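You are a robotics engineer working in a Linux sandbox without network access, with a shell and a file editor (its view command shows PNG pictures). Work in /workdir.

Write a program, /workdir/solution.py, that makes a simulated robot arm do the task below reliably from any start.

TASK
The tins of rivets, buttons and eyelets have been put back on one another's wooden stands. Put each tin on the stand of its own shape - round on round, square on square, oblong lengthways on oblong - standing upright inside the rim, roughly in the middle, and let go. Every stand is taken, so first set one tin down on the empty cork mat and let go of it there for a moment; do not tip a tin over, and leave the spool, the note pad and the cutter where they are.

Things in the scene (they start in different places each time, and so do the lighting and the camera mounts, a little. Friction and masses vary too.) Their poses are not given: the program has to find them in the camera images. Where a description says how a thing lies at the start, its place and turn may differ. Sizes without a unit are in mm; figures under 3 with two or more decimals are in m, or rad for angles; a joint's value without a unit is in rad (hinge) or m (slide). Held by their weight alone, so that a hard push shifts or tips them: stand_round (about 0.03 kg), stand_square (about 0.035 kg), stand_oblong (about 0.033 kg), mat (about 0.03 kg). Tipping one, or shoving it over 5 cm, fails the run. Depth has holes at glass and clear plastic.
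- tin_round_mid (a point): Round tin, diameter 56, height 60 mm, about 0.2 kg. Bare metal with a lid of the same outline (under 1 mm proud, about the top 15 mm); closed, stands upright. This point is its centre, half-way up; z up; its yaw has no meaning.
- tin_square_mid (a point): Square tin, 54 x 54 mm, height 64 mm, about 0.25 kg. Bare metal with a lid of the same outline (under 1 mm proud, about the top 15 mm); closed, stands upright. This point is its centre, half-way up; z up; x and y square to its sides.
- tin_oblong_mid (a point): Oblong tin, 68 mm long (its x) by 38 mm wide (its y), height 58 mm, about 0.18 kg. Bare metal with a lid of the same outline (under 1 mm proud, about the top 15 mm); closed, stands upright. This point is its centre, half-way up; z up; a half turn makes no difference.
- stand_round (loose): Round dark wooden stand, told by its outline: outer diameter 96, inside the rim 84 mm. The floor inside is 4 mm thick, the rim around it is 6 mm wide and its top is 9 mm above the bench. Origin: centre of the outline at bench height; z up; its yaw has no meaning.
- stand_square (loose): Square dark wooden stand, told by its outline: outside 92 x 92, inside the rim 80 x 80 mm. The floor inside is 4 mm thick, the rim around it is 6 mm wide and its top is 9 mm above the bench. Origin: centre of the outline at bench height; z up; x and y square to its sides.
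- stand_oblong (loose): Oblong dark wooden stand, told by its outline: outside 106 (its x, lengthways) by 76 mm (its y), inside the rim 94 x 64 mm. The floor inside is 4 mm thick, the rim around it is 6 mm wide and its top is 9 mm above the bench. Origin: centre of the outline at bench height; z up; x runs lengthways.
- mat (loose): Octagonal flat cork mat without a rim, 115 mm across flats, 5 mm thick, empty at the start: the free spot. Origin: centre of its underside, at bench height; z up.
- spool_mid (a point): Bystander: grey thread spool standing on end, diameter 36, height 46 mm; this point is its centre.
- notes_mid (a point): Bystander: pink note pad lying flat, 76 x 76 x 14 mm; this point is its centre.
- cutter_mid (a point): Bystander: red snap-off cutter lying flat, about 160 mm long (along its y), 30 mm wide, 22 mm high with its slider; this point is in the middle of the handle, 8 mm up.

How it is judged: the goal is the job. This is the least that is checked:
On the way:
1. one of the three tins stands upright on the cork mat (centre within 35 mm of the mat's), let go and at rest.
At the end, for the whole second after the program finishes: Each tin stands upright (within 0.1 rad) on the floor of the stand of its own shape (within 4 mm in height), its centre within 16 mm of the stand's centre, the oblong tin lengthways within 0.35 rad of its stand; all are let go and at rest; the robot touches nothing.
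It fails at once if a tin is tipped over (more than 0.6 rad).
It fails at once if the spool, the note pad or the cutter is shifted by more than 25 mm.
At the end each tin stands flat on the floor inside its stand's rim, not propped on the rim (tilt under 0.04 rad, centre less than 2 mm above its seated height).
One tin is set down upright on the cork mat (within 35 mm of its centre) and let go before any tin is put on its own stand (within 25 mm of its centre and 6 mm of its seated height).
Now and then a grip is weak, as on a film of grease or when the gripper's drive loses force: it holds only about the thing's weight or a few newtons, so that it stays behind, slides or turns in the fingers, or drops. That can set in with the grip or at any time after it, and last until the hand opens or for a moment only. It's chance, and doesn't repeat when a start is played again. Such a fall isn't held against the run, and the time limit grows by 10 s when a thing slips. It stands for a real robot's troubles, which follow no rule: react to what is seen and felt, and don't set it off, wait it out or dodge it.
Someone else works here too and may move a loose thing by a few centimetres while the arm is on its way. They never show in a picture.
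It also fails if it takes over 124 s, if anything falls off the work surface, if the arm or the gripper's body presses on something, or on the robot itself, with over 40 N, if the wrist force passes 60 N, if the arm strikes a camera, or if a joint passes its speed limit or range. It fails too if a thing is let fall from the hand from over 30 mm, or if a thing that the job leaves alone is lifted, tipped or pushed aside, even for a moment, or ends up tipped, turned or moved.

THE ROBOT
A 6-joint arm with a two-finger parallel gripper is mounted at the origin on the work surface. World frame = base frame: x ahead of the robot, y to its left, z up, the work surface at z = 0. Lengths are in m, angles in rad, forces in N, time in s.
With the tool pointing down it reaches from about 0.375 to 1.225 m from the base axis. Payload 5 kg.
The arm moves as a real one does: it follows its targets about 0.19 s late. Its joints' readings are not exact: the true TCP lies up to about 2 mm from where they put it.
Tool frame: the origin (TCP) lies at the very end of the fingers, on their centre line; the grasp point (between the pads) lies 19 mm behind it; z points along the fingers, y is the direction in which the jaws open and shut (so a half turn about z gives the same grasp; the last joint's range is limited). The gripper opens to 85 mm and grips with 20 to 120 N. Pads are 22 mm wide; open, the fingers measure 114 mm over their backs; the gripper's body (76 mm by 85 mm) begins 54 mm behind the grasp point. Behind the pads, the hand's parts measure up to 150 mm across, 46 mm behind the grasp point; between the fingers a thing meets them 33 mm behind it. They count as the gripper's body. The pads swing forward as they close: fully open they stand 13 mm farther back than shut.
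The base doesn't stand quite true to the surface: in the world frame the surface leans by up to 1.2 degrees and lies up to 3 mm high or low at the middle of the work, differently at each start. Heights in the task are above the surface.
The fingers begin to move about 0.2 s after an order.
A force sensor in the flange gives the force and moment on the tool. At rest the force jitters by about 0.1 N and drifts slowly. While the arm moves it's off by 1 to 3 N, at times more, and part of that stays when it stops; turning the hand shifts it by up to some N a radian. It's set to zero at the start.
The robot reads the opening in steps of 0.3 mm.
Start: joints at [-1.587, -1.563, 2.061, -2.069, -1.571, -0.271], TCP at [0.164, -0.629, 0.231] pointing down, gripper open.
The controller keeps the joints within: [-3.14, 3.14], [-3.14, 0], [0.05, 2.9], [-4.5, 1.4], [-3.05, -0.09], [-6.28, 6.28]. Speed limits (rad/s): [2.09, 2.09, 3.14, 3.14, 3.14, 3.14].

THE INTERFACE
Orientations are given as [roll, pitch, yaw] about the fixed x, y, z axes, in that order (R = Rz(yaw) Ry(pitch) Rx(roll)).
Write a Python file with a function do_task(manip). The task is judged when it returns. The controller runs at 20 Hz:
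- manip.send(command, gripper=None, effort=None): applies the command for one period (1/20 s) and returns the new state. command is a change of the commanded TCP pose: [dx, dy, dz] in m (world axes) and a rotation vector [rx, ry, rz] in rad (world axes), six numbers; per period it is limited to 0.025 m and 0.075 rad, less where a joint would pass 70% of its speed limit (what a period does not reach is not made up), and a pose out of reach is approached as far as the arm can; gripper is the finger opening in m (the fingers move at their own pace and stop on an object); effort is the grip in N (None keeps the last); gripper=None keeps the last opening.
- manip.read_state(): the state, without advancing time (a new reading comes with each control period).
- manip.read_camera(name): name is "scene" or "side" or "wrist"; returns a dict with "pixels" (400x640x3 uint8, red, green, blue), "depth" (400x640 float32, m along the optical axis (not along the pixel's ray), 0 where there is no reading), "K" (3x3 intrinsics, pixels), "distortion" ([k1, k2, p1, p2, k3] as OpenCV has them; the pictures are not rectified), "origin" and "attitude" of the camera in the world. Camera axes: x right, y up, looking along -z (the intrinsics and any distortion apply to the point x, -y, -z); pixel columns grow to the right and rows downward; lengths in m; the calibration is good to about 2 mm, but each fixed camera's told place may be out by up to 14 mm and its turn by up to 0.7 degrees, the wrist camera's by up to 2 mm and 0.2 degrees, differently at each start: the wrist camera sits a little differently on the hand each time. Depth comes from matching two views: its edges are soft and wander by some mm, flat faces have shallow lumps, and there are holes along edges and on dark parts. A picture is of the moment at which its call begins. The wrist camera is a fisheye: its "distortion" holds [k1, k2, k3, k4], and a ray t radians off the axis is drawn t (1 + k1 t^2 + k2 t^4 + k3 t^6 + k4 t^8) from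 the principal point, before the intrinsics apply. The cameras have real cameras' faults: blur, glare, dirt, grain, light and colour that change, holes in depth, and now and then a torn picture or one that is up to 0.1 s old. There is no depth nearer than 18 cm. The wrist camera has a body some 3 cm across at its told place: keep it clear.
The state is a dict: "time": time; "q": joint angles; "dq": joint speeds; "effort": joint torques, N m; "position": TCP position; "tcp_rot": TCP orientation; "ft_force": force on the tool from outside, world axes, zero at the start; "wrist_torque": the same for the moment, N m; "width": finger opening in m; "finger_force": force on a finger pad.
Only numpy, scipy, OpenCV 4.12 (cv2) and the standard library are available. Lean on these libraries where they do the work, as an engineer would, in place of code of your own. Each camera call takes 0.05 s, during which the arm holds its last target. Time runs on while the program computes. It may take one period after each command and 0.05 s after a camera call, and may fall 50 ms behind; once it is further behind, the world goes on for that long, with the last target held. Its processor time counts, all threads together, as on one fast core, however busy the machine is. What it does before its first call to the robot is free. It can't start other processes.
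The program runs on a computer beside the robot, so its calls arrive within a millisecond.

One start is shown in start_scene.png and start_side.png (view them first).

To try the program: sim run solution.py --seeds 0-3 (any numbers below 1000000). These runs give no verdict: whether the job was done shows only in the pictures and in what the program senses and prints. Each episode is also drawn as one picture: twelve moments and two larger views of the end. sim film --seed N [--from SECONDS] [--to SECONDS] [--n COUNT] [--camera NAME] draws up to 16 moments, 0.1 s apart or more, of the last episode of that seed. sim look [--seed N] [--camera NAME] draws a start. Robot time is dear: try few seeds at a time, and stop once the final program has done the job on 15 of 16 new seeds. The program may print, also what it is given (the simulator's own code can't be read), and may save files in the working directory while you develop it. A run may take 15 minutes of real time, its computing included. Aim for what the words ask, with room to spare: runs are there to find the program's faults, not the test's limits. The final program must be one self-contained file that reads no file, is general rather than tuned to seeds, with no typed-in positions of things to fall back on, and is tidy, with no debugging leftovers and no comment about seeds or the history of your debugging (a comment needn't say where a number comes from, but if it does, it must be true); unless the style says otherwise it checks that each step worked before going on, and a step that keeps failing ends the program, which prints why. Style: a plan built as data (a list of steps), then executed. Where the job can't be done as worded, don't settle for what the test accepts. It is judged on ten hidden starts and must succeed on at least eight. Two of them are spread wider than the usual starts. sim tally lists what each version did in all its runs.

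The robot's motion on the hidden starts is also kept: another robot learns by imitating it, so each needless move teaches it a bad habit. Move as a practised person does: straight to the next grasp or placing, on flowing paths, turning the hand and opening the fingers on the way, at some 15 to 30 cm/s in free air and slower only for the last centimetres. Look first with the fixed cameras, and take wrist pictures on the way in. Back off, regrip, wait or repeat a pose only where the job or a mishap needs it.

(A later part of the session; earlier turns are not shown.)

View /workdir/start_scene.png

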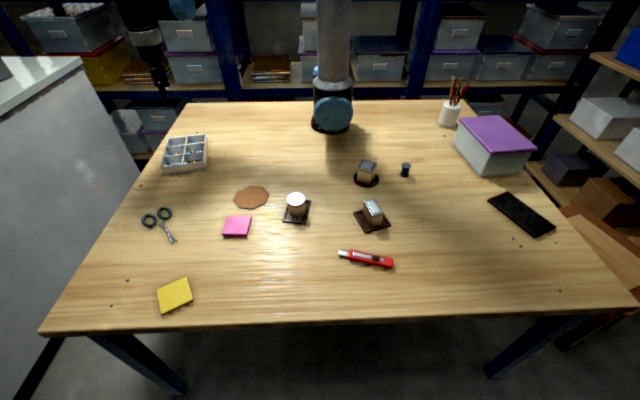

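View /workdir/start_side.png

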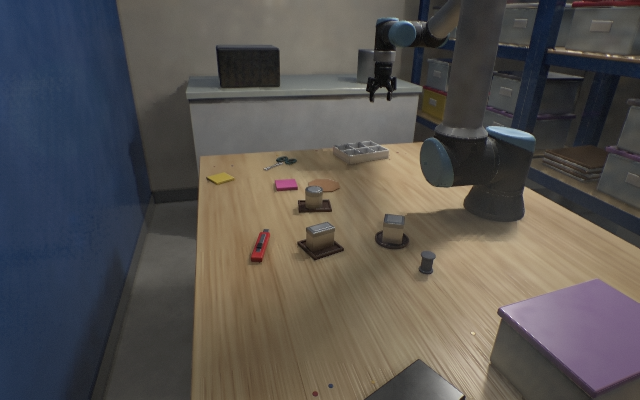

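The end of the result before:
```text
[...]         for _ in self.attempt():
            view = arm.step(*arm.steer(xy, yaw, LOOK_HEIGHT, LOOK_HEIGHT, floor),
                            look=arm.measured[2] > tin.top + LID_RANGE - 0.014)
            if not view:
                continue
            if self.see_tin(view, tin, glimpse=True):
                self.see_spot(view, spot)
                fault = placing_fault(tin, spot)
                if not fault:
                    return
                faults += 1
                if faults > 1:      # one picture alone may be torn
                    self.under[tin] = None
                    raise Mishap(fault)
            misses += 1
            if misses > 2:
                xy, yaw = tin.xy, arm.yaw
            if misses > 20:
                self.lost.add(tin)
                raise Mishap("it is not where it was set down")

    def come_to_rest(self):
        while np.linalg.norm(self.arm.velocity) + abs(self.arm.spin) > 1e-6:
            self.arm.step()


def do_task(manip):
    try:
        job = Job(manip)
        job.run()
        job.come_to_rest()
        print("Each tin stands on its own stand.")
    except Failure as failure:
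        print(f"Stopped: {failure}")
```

```bash
cd /workdir; sed -n 316,727p solution.py
```

```bash
cd /workdir; cat tail.py; cat show.py; cat inject.py; ls -t data | head -40; grep -l "faded" data/*.log; sim tally
```

```text
    cells = tuple(((points[:, :2] - WORK_AREA[0]) / 0.006).astype(int).T)
    grid = np.zeros((np.ptp(WORK_AREA, axis=0) / 0.006).astype(int) + 1, np.uint8)
    grid[cells] = 1
    count, labels = cv2.connectedComponents(grid)
    blobs = (points[labels[cells] == label] for label in range(1, count))
    return [np.mean(blob[:, :2], axis=0) for blob in blobs
            if len(blob) > 25 and 0.055 < np.percentile(blob[:, 2], 85) < 0.082
            and 0.025 < np.ptp(blob[:, :2], axis=0).max() < 0.105]


def joint_fit(maps, shape):
    """The summed score and the merged pose of a shape in several cameras' edge maps."""
    fits = [edges.find(shape) for edges in maps]
    best = max(fits, key=lambda fit: fit.score)
    xy = np.mean([fit.xy for fit in fits if fit.score > best.score / 2 or fit is best], axis=0)
    return sum(fit.score for fit in fits), Thing(shape, xy, best.yaw)


def find_pairs(views):
    """The three (tin, stand) pairs: the best naming in which no tin is on its own stand."""
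    places = []
    for view in views:
        places += [xy for xy in tin_candidates(view) if all(distance(xy, old) > 0.06 for old in places)]
    table = []
    for xy in places:
        lids = [EdgeMap(view, "tin", 0.064, xy, 0.044) for view in views]
        rims = [EdgeMap(view, "stand", STANDS["round"].height, xy, 0.044) for view in views]
        table.append(({form: joint_fit(lids, TINS[form]) for form in FORMS},
                      {form: joint_fit(rims, STANDS[form]) for form in FORMS}))
    namings = [[(tins[FORMS[(i + shift) % 3]], stands[FORMS[i]]) for i, (tins, stands) in enumerate(rows)]
               for rows in itertools.permutations(table, 3) for shift in (1, 2)]
    if not namings:
        raise Mishap(f"the fixed cameras show {len(places)} tins, not 3")
    best = max(namings, key=lambda naming: sum(tin[0] + stand[0] for tin, stand in naming))
    return [(tin[1], stand[1]) for tin, stand in best]


def find_mat(views, stands):
    taken = [(stand.xy, 0.08) for stand in stands]
    found = []
    for view in views:
        edges = EdgeMap(view, "mat", MAT.height, WORK_AREA.mean(axis=0), np.ptp(WORK_AREA[:, 1]) / 2 - 0.05, 0.004)
        xy = edges.find(MAT, np.arange(3) * MAT.period / 3, taken).xy
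        found.append(joint_fit([EdgeMap(other, "mat", MAT.height, xy, 0.044) for other in views], MAT))
    score, mat = max(found, key=lambda item: item[0])
    if score < 0.15:
        raise Mishap("the fixed cameras do not show the mat")
    return mat


def find_clutter(view, tins):
    """Rows of x, y and height for whatever else stands tall enough to be in the way."""
    points = view.points((view.height > 0.03) & (view.height < 0.15))
    points = points[in_work_area(points) & (np.hypot(points[:, 0], points[:, 1]) > 0.25)]
    for tin in tins:
        points = points[np.linalg.norm(points[:, :2] - tin.xy, axis=1) > 0.065]
    points = points[np.argsort(-points[:, 2])]
    _, highest, counts = np.unique(np.round(points[:, :2] / 0.015), axis=0, return_index=True, return_counts=True)
    return points[highest[counts > 3]]


# ---------------------------------------------------------------- close looks, from the wrist camera

def near_yaws(thing, wide):
    return None if wide else thing.yaw + 0.15 * np.arange(-3, 4)


def sight_tin(view, tin, others, wide=False, glimpse=False):
    """The tin as this wrist picture shows it near its believed place, or None.

    With glimpse, part of the lid is enough if it is just where it is believed to be.
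    """
    shape = tin.shape
    top = LID + (shape.height if wide else tin.top)
    edges = EdgeMap(view, "tin", top, tin.xy, 0.13 if wide else 0.056)
    fit = edges.find(shape, near_yaws(tin, wide), [(other.xy, 0.035) for other in others])
    share = 0.5 if glimpse and distance(fit.xy, tin.xy) < 0.005 else 1.0
    if fit.support < 0.42 * share or fit.agreement < 0.5 or fit.pinned < 0.15 * share ** 2:
        return None
    mask = view.lid_mask(Thing(shape, fit.xy, fit.yaw, top - shape.height))
    lid = view.points(mask & (np.abs(view.height - top) < 0.02))
    if len(lid) < 0.45 * share * max(mask.sum(), 500):
        return None
    basis = np.c_[lid[:, :2] - fit.xy, np.ones(len(lid))]
    near = np.ones(len(lid), bool)
    for _ in range(3):
        plane = np.linalg.lstsq(basis[near], lid[near, 2], rcond=None)[0]
        error = np.abs(lid[:, 2] - basis @ plane)
        near = error <= 3 * np.median(error)
    # The outline was mapped at the assumed height: slide it along the line of sight to the measured one.
    xy = fit.xy + (view.origin[:2] - fit.xy) * (plane[2] - top) / (view.origin[2] - top)
    return Thing(shape, xy, fit.yaw, plane[2] - LID - shape.height, float(np.hypot(*plane[:2])))


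def sight_spot(view, spot, others, wide=False):
    """The stand or mat as this wrist picture shows it near its believed place, or None."""
    edges = EdgeMap(view, spot.shape.role, spot.shape.height, spot.xy, 0.11 if wide else 0.056)
    fit = edges.find(spot.shape, near_yaws(spot, wide), [(other.xy, 0.06) for other in others])
    moved = distance(fit.xy, spot.xy) > 0.012       # which takes better evidence
    if fit.support < 0.22 or fit.agreement < (0.75 if moved else 0.6) or fit.pinned < 0.055:
        return None
    return Thing(spot.shape, fit.xy, fit.yaw)


def lid_is_gone(view, tin):
    """Whether the camera sees through the place where the lid should be."""
    mask = view.lid_mask(tin)
    return np.sum(mask & view.valid & (view.height < tin.top - 0.02)) > 0.12 * max(mask.sum(), 500)


def hand_in_view(view, state):
    """The tool's axes (as rows) and the TCP in the wrist camera's frame, from a picture taken at rest.

    The camera's sideways mounting error is read off the open hand: the inner edge of the left pad's tip.
    """
    axes = Rotation.from_euler("xyz", state["tcp_rot"]).as_matrix().T @ view.world_rot
    tcp = (state["position"] - view.world_origin) @ view.world_rot
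    errors = np.linspace(-0.004, 0.005, 91)
    x, y = np.meshgrid(np.linspace(-0.010, 0.005, 8), errors - state["width"] / 2)
    tip = np.dstack([x, y, np.full_like(x, -0.013)])
    pixels = view.lens.project(tcp + tip.reshape(-1, 3) @ axes).reshape(*x.shape, 2).astype(np.float32)
    beyond = cv2.remap(view.depth, pixels, None, cv2.INTER_NEAREST) > 0
    edges = errors[np.argmax(beyond, axis=0)[beyond.any(axis=0)]]
    return axes, tcp + (np.percentile(edges, 35) if len(edges) else 0.0) * axes[1]


class Hold:
    """A tin in the hand. Its silhouette in the wrist camera's depth shows whether it has slipped."""

    SLIPS = np.array(list(itertools.product(np.arange(-6, 37, 2), np.arange(-12, 12.1, 0.5)))) / 1000   # down, along

    def __init__(self, tin, arm):
        self.tin, self.width = tin, arm.state["width"]
        self.hang = arm.measured[2] - tin.base      # from the TCP down to the tin's underside
        self.slide, self.shift = 0.0, 0.0           # how far it has slipped down and along the pads
        self.reading = self.zero = None             # the latest slide as read, and what is read without one
        self.askew = tin.tilt > 0.04                # it may hang lower than it seems
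        self.misfits = 0                            # pictures in a row that did not show it upright
        self.axes, self.tcp = arm.hand
        points, normals = self._silhouette(-self.axes @ self.tcp)
        moves = self.SLIPS @ [[0, 0, 1], [1, 0, 0]]
        probes = moves[:, None, None] + points + np.array([-0.0006, 0.0006])[:, None, None] * normals
        pixels = arm.lenses["wrist"].project(self.tcp + probes.reshape(-1, 3) @ self.axes)
        self.probes = pixels.reshape(len(moves), -1, 2).astype(np.float32)   # just inside, then just outside

    def _silhouette(self, eye):
        """Points and normals, in the tool frame, on the edges where the depth shows the tin against the bench.

        These are the front of its bottom, one upright edge and that side of its lid; the other side lies
        in the depth camera's shadow.
        """
        shape = self.tin.shape
        points, normals = shape.outline()
        facing = np.sum(normals * (eye[:2] - points), axis=1) > 0
        bottom, lid = facing & (normals[:, 1] > -0.3), ~facing & (normals[:, 1] > 0.5) & (points[:, 0] > 0)
        rounding, bevel = (shape.radius, 0.0015) if shape.form == "round" else (0.004, 0.004)
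        angles = np.linspace(0, np.pi / 2, 30)
        outward = np.c_[np.cos(angles), np.sin(angles)]
        corner = np.array([shape.length, shape.width]) / 2 - rounding + rounding * outward
        edge = np.argmax((corner[:, 1] - eye[1]) / (eye[0] - corner[:, 0]))
        top = self.hang - shape.height
        lid_points = points[lid] + LID / 2 * normals[lid]
        lid_points = np.vstack([lid_points, (lid_points[1:] + lid_points[:-1]) / 2])
        levels = np.linspace(self.hang - 0.004, top + 0.004, 12)
        upright = corner[edge] + (levels < top + 0.015)[:, None] * LID * outward[edge]
        flat = np.vstack([points[bottom], upright, lid_points])
        levels = np.r_[np.full(bottom.sum(), self.hang - bevel), levels, np.full(len(lid_points), top + 0.001)]
        outward = np.vstack([normals[bottom], np.tile(outward[edge], (12, 1)), normals[lid], normals[lid][1:]])
        return np.c_[flat, levels], np.c_[outward, np.zeros(len(flat))]

    def watch(self, view):
        """Measure how far the tin has slipped, if the bench behind it gives depth."""
        depth, height, rays = (cv2.remap(image, self.probes, None, cv2.INTER_NEAREST)
                               for image in (view.depth, view.height, view.lens.rays))
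        below = (rays * depth[..., None] - self.tcp) @ self.axes[2] - self.hang - self.SLIPS[:, :1]
        inside, outside = np.split((depth > 0) & ((below > 0.006) | (height < 0.011)), 2, axis=1)
        if view.origin[2] - CAMERA_RISE < BENCH_RANGE or outside.mean(axis=1).max() < 0.65:
            return
        scores = outside.mean(axis=1) - 2 * inside.mean(axis=1)
        changes = np.abs(self.SLIPS - [self.reading or 0.0, self.shift])
        best = np.argmax(scores - np.minimum(changes, [0.006, 0.002]) @ [15, 80])    # on a near tie, the smaller slip
        self.misfits = 0 if scores[best] > 0.25 else self.misfits + 1
        if not self.misfits:
            self.reading, self.shift = self.SLIPS[best]
            if self.zero is None:
                self.zero = self.reading if self.reading < 0.003 else 0.0
            self.slide = max(self.reading - self.zero, 0.0)

    @property
    def unsure(self):
        return self.askew or self.misfits > 1

    @property
    def leeway(self):
        """How much earlier than expected it may touch down."""
        if self.unsure:
            return max(0.034 - self.slide, 0.008)
        return 0.002 if max(self.slide, abs(self.shift)) < 0.003 else 0.005

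    def pose(self, view):
        """Where the tin was when a picture was taken."""
        x, _, z = self.axes @ view.rot.T
        middle = view.origin + view.rot @ self.tcp + self.shift * x + (self.hang + self.slide) * z
        return Thing(self.tin.shape, middle[:2], np.arctan2(x[1], x[0]), middle[2])


# ---------------------------------------------------------------- the arm

PERIOD = 0.05
SPEED, ACCEL = 0.28, 0.7            # along the bench
RISE, LIFT_OFF, SINK, Z_ACCEL = 0.22, 0.15, 0.16, 0.9
CREEP = 0.007                       # the arm is stiff and lags, so it must touch down this slowly
SPIN, SPIN_ACCEL = 0.92, 3.0
MIN_RADIUS = 0.40                   # paths keep this far from the base axis
MAX_OPENING = 0.085
GRIP, WEAK_GRIP = 20.0, 13.0        # the force asked for, and the least that counts as a grip


def braking(gap, accel):
    """The signed speed from which a gap is closed with a soft stop."""
    ease = 0.08 * accel
    return np.sign(gap) * (np.sqrt(2 * accel * abs(gap) + ease ** 2) - ease)


def time_to_go(gap, speed, accel):
    return gap / speed + speed / (2 * accel) if gap > speed ** 2 / (2 * accel) else np.sqrt(2 * max(gap, 0) / accel)


def limited(vector, size):
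    return vector * min(1.0, size / (np.linalg.norm(vector) + 1e-12))


class Arm:
    """Moves the hand, square to the bench, with a velocity that carries over from goal to goal."""

    def __init__(self, manip):
        self.manip, self.lenses = manip, {}
        self.state = manip.read_state()
        self.sent_position = np.array(self.state["position"])
        self.sent_attitude = Rotation.from_euler("xyz", self.state["tcp_rot"])
        self.planes = deque(maxlen=3)    # the bench as the latest wrist pictures showed it
        self.seen_plane = np.zeros(3)
        self.plane = np.zeros(3)         # the bench as the commands have it: eased towards seen_plane
        self.yaw = self.state["tcp_rot"][2]
        self.velocity, self.spin = np.zeros(3), 0.0
        self.opening = MAX_OPENING
        self.forces = deque(maxlen=8)    # recent upward forces on the tool
        self.owed = 0.0                  # time spent on a picture that the next step makes up
        self.last_picture = -1.0
        self.hand = hand_in_view(self.view("wrist"), self.state)
        self.plane = self.seen_plane
        self.position = self.measured

    @property
    def time(self):
        return self.state["time"]

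    @property
    def measured(self):
        position = np.array(self.state["position"])
        rot, shift = bench_frame(self.plane, position[:2])
        return rot.T @ (position - shift)

    @property
    def push(self):
        """The sudden rise in the upward force on the tool."""
        return self.state["ft_force"][2] - np.median(self.forces) if self.forces else 0.0

    def view(self, camera):
        frame = self.manip.read_camera(camera)
        self.state = self.manip.read_state()
        if camera not in self.lenses:
            self.lenses[camera] = Lens(frame)
        if camera != "wrist":
            return View(frame, self.lenses[camera], np.zeros(3), 0.045)
        view = View(frame, self.lenses[camera], self.seen_plane, 0.012 if self.planes else 0.04)
        if view.sees_bench and self.measured[2] > 0.065:
            # The median of three, about the hand, outvotes a torn picture.
            self.planes.append(view.plane)
            xy = view.world_origin[:2]
            *slope, level = np.median([[*plane[:2], plane @ np.r_[xy, 1]] for plane in self.planes], axis=0)
            self.seen_plane = np.r_[slope, level - xy @ slope]
        self.last_picture = self.time
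        return view

    def step(self, velocity=(0, 0, 0), spin=0.0, look=False):
        """One period towards the wanted velocity; with look, a wrist picture follows and is returned."""
        dt = PERIOD + max(self.owed, look * PERIOD / 2)
        self.owed = look * PERIOD / 2
        change = velocity - self.velocity
        self.velocity = limited(self.velocity + np.r_[limited(change[:2], 1.4 * ACCEL * dt),
                                                      limited(change[2:], 1.4 * Z_ACCEL * dt)], 0.3)
        self.spin += float(limited(spin - self.spin, 1.4 * SPIN_ACCEL * dt))
        self.position = self.position + self.velocity * dt
        self.yaw += self.spin * dt
        ahead = np.r_[self.position[:2], 1]
        gap = self.seen_plane - self.plane
        self.plane = self.plane + gap / max(3, abs(gap @ ahead) / 0.0004, np.hypot(*gap[:2]) / 0.002)
        rot, shift = bench_frame(self.plane, self.position[:2])
        attitude = Rotation.from_matrix(rot) * Rotation.from_euler("xyz", [np.pi, 0, self.yaw])
        # What exceeds the controller's limits for one period is kept for the next.
        move = limited(rot @ self.position + shift - self.sent_position, 0.024)
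        twist = limited((attitude * self.sent_attitude.inv()).as_rotvec(), 0.073)
        self.sent_position = self.sent_position + move
        self.sent_attitude = Rotation.from_rotvec(twist) * self.sent_attitude
        self.forces.append(self.state["ft_force"][2])
        self.state = self.manip.send(np.r_[move, twist], gripper=self.opening, effort=GRIP)
        return self.view("wrist") if look else None

    def halt(self, recoil=0.0004):
        """Stop just above the height the hand has reached, taking back what the command is ahead."""
        self.position[2] = self.measured[2] + recoil
        self.velocity[:] = 0
        self.step()

    def has_landed(self, height):
        """Whether what the hand is lowering has touched down, or must have, as it would at this height."""
        sinking = -self.velocity[2]
        return sinking > 0 and (self.push > (3.5 if sinking < 0.02 else 7) or self.measured[2] < height - 0.003)

    def picture_due(self, interval):
        return self.time - self.last_picture > interval - 2.5 * PERIOD

    def is_over(self, xy, yaw):
        return distance(self.position, xy) < 0.005 and abs(yaw - self.yaw) < 0.08

    def steer(self, xy, yaw, height, cruise, floor, creep=0.0):
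        """The velocity and spin for an arc to a goal: up, across near the cruising height, and down.

        floor gives the least height at which the hand may pass each of a row of points.
        Past the goal height the hand goes on down at the creep speed.
        """
        here, z = self.position[:2], self.position[2]
        path = np.linspace(here, xy, 40)
        radii = np.linalg.norm(path, axis=1)
        path *= np.maximum(1, min(MIN_RADIUS, radii[0], radii[-1]) / radii)[:, None]
        run = np.r_[0, np.cumsum(np.linalg.norm(np.diff(path, axis=0), axis=1))]
        free, swing = run[-1], yaw - self.yaw

        if self.is_over(xy, yaw):
            climb = np.clip(braking(height - z, Z_ACCEL if height > z else Z_ACCEL / 2), -SINK, RISE)
            if creep:
                climb = min(climb, -creep)
        else:
            floors = floor(path)
            blocked = floors > z + 0.004 + 0.04 * max(self.velocity[2], 0)
            if blocked.any():
                free = run[max(np.argmax(blocked) - 1, 0)]
            left = max(time_to_go(run[-1] - 0.004, SPEED, ACCEL),
                       time_to_go(abs(swing) - 0.07, SPIN, SPIN_ACCEL), PERIOD)
            lowest = max(floors.max(), min(height, cruise))
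            glide = (z - lowest) / left
            if z > cruise + 0.002 or glide > 0.55 * SINK or (self.velocity[2] < -0.02 and glide > 0):
                climb = -min(SINK, glide, braking(max(z - height, 0), Z_ACCEL / 2))
                if z < lowest:
                    climb = min(RISE, braking(lowest - z, Z_ACCEL))
            else:
                climb = min(RISE, braking(max(cruise, lowest) - z, Z_ACCEL))
            if blocked[0]:
                swing = 0.0

        heading = path[min(np.searchsorted(run, 0.06), len(path) - 1)] - here
        across = heading / (np.linalg.norm(heading) + 1e-9) * min(SPEED, braking(free, ACCEL))
        # The last joint turns for the base's swing as well as for the hand's.
        most_spin = min(SPIN, 1.4 - np.linalg.norm(self.velocity[:2]) / radii[0])
        return np.r_[across, climb], np.clip(braking(swing, SPIN_ACCEL), -most_spin, most_spin)


# ---------------------------------------------------------------- the job

GRASP_DEPTH = 0.037     # of the TCP below the tin's top
LOOK_HEIGHT = 0.145     # cruising height of the empty hand
SEARCH_HEIGHT = 0.2     # from which a lost thing is looked for
STEP_TIME = 15.0        # after this long an attempt is given up
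MAX_MISHAPS = 5         # per tin moved

Step = namedtuple("Step", "action tin spot")


def make_plan(pairs, mat, start):
    """The steps of the shortest round: one tin to the mat, each next onto the stand just freed."""
    stand_under = dict(pairs)
    tin_for = {stand: tin for tin in stand_under for _, stand in pairs if tin.shape.form == stand.shape.form}

    def moves_from(first):
        moves = [(first, mat)]
        while len(moves) < 4:
            freed = stand_under[moves[-1][0]]
            moves.append((tin_for[freed], freed))
        return moves

    def length(moves):
        stops = [start] + [thing.xy for move in moves for thing in move]
        stops[-2] = mat.xy
        return sum(map(distance, stops, stops[1:]))

    moves = min(map(moves_from, stand_under), key=length)
    return [Step(action, tin, spot) for tin, spot in moves for action in ("pick", "place", "check")]


def opening_for(tin):
    return min(MAX_OPENING, tin.shape.width + 0.032)


def placing_fault(tin, spot):
    """What is wrong with how a tin stands on a stand or the mat, or None."""
    off = distance(tin.xy, spot.xy)
    turned = abs(wrap(tin.yaw - spot.yaw, np.pi)) if tin.shape.form == spot.shape.form == "oblong" else 0.0
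    if off > (0.025 if spot.shape == MAT else 0.010) or turned > 0.2:
        return f"it stands {off * 1000:.0f} mm and {turned:.2f} rad off the {spot.shape}"
    if tin.tilt > 0.075 or tin.base > spot.shape.seat + (0.0015 if tin.tilt > 0.04 else 0.003):
        return f"it does not stand flat on the {spot.shape}"
```

```text

# ---- development logging
import pickle as _pk, time as _tm, os as _os
_L=[];_E=[];_F=[]
def _ev(*a): _E.append((_J['t'](),)+a)
_J={}
def _wrap(cls,name,post):
    f=getattr(cls,name)
    def g(self,*a,**k):
        r=f(self,*a,**k); post(self,r,*a,**k); return r
    setattr(cls,name,g)
_wrap(Arm,'step',lambda s,r,*a,**k:_L.append((s.time,s.position.copy(),s.measured,s.yaw,s.state['tcp_rot'][2],s.state['width'],s.state['finger_force'],np.array(s.state['ft_force']),s.velocity.copy(),s.opening)))
_wrap(Arm,'view',lambda s,r,c:_F.append((s.time,c,r.pixels,r.depth,r.world_rot,r.world_origin,r.plane,dict(s.state))))
_wrap(Arm,'halt',lambda s,r,**k:_ev('halt'))
_wrap(EdgeMap,'find',lambda s,r,sh,*a,**k:_ev('fit',str(sh),r,s.centre))
def _w(s,r,v): _ev('watch',(0,s.slide,0,s.shift),s.unsure)
_wrap(Hold,'watch',_w)
_ou=Thing.update
def _u(s,seen):
    _ev('upd',str(s.shape),seen.xy.copy(),seen.xy-s.xy,wrap(seen.yaw-s.yaw,s.shape.period),seen.base,seen.tilt); _ou(s,seen)
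Thing.update=_u
def _plain(x):
    return tuple(_plain(y) for y in x) if isinstance(x,tuple) else x
def _pl(s,r,tin,spot): _ev('done','place',str(tin.shape),str(spot.shape))
_wrap(Job,'place',_pl)
_wrap(Job,'pick',lambda s,r,t,p:_ev('done','pick',str(t.shape),s.hold.hang,s.hold.width))
def _ck(s,r,t,p):
    _ev('done','check',str(t.shape)); print('%.1f %s on %s off %.1f yaw %.2f base %.1f tilt %.3f'%(s.arm.time,t.shape,p.shape,1e3*distance(t.xy,p.xy),wrap(t.yaw-p.yaw,t.shape.period) if p.shape.role=='stand' else 0,t.base*1e3,t.tilt))
_wrap(Job,'check',_ck)
_do=do_task
def do_task(m):
    _J['t']=lambda:m.read_state()['time']
    try: _do(m)
    finally:
        big=[(round(e[0],1),e[2],(e[4]*1e3).round().tolist()) for e in _E if e[1]=='upd' and np.hypot(*e[4])>.017]
        sl=[(round(e[0],1),bool(e[3]),round(e[2][1]*1e3),float(round(e[2][3]*1e3,1))) for e in _E if e[1]=='watch' and (e[3] or e[2][1]>.003)]
        tag='%05d'%(_F[1][5][2]*1e5)
        print('tag',tag,'jumps',big,'slides',sl)
        _pk.dump((_L,[_plain(e) for e in _E]),open('/workdir/data/r%s.log'%tag,'wb'))
        _pk.dump([(f[0],f[1],cv2.imencode('.jpg',f[2][...,::-1],[1,92])[1],(f[3]*1e4).clip(0,65535).astype(np.uint16) if i<3 or i%2==0 else None)+f[4:] for i,f in enumerate(_F[:200])],open('/workdir/data/r%s.fr'%tag,'wb'))
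import pickle,sys,numpy as np
np.set_printoptions(suppress=True,precision=1,linewidth=200)
L,E=pickle.load(open('data/r%s.log'%sys.argv[1],'rb')); a,b=map(float,sys.argv[2:4])
o=[(l[0],0,'%.2f c%s m%s yaw %.2f w %.1f/%.0f ff %.0f F%s v%s'%(l[0],l[1]*1e3,(l[2]-l[1])*1e3,l[3],l[5]*1e3,l[9]*1e3,l[6],l[7],(l[8]*100).round())) for l in L] if len(sys.argv)<5 else []
for e in E:
    if e[1]=='fit': t='fit %s d%s sup %.2f agr %.2f pin %.2f'%(e[2],(e[3][0]-e[4])*1e3,*e[3][3:])
    elif e[1]=='upd': t='upd %s %s dyaw %.2f base %.1f tilt %.3f'%(e[2],e[3]*1e3,e[5],e[6]*1e3,e[7])
    elif e[1]=='watch': t='watch %.2f slide %.0f pitch %.2f shift %.1f %s'%(e[2][0],e[2][1]*1e3,e[2][2],e[2][3]*1e3,e[3])
    else: t=str(e[1:])
    o.append((e[0],1,'      %.2f '%e[0]+t))
for t,_,x in sorted(o,key=lambda x:x[:2]):
    if a<=t<=b: print(x)
_op=Job.place; _opk=Job.pick; _N={'p':0,'k':0}
def _place(s,t,sp):
    _N['p']+=1
    if _N['p']==1: sp.xy=sp.xy+turn(s.arm.yaw)@[.06,.02]; print('inject: mat belief off')
    if _N['p']==2: sp.xy=sp.xy+turn(s.hand_yaw(t,sp.xy,sp.yaw,t.shape.period))@[.04,0]; print('inject: stand belief off')
    if _N['p']==3: _N['drop']=(t.xy.copy(),distance(t.xy,sp.xy)*.5)
    if _N['p']==5: s.hold.hang-=.012; s.hold.tin.base+=.012; h=Hold(t,s.arm); s.hold=h; print('inject: hangs 12 lower')
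    return _op(s,t,sp)
def _pick(s,t,sp):
    _N['k']+=1
    if _N['k']==2: t.xy=t.xy+[.03,-.035]; print('inject: tin belief off')
    if _N['k']==3: t.xy=t.xy+[-.07,.0]; print('inject: tin belief far off')
    return _opk(s,t,sp)
Job.place=_place; Job.pick=_pick
_cg=Job.check_grip
def _cgi(s):
    d=_N.get('drop')
    if d and s.hold and distance(s.arm.measured,d[0])>d[1]-.04:
        _N['drop']=None; print('inject: drop',s.arm.time); s.arm.opening=s.hold.width+.004; _N['shut']=s.arm.time+.14
    if _N.get('shut') and s.arm.time>_N['shut']: s.arm.opening=0; _N['shut']=None
    _cg(s)
Job.check_grip=_cgi
r69842.log
r68451.log
r67560.log
r67437.log
r69418.log
r68718.log
r71205.log
r68894.log
r69466.log
r69749.log
r66387.log
r67254.log
r67633.log
r69477.log
r69460.log
r69095.log
r70339.log
r65731.log
r71470.log
pr_6763_48.f
pr_6763_47.f
pr_6763_46.f
pr_6763_45.f
pr_6763_44.f
pr_6763_43.f
pr_6763_42.f
pr_6763_41.f
pr_6763_40.f
pr_6763_39.f
pr_6763_38.f
pr_6763_37.f
pr_6763_36.f
pr_6763_35.f
pr_6763_34.f
pr_6763_33.f
pr_6763_32.f
pr_6763_31.f
pr_6763_30.f
pr_6763_29.f
pr_6763_28.f
version 1, dump.py: 12 runs, on seeds 0-11; peak wrist force 0 N, highest fall 0 mm, largest shift of a thing to be left alone 0 mm
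version 2, probe.py: 3 runs, on seeds 0,6,11; peak wrist force 62 N, highest fall 0 mm, largest shift of a thing to be left alone 0 mm
version 3, probe.py: 3 runs, on seeds 0,7,11; peak wrist force 18 N, highest fall 0 mm, largest shift of a thing to be left alone 0 mm
version 4, dev.py: 2 runs, on seeds 0-1; peak wrist force 45 N, highest fall 0 mm, largest shift of a thing to be left alone 0 mm
version 5, dev.py: 8 runs, on seeds 2-9; peak wrist force 46 N, highest fall 0 mm, largest shift of a thing to be left alone 0 mm
version 6, dev.py: 8 runs, on seeds 10-17; peak wrist force 64 N, highest fall 0 mm, largest shift of a thing to be left alone 0 mm
version 7, devi.py: 3 runs, on seeds 16-18; peak wrist force 18 N, highest fall 56 mm, largest shift of a thing to be left alone 0 mm
version 8, solution.py as it stands: 8 runs, on seeds 100-107; peak wrist force 62 N, highest fall 0 mm, largest shift of a thing to be left alone 0 mm
```

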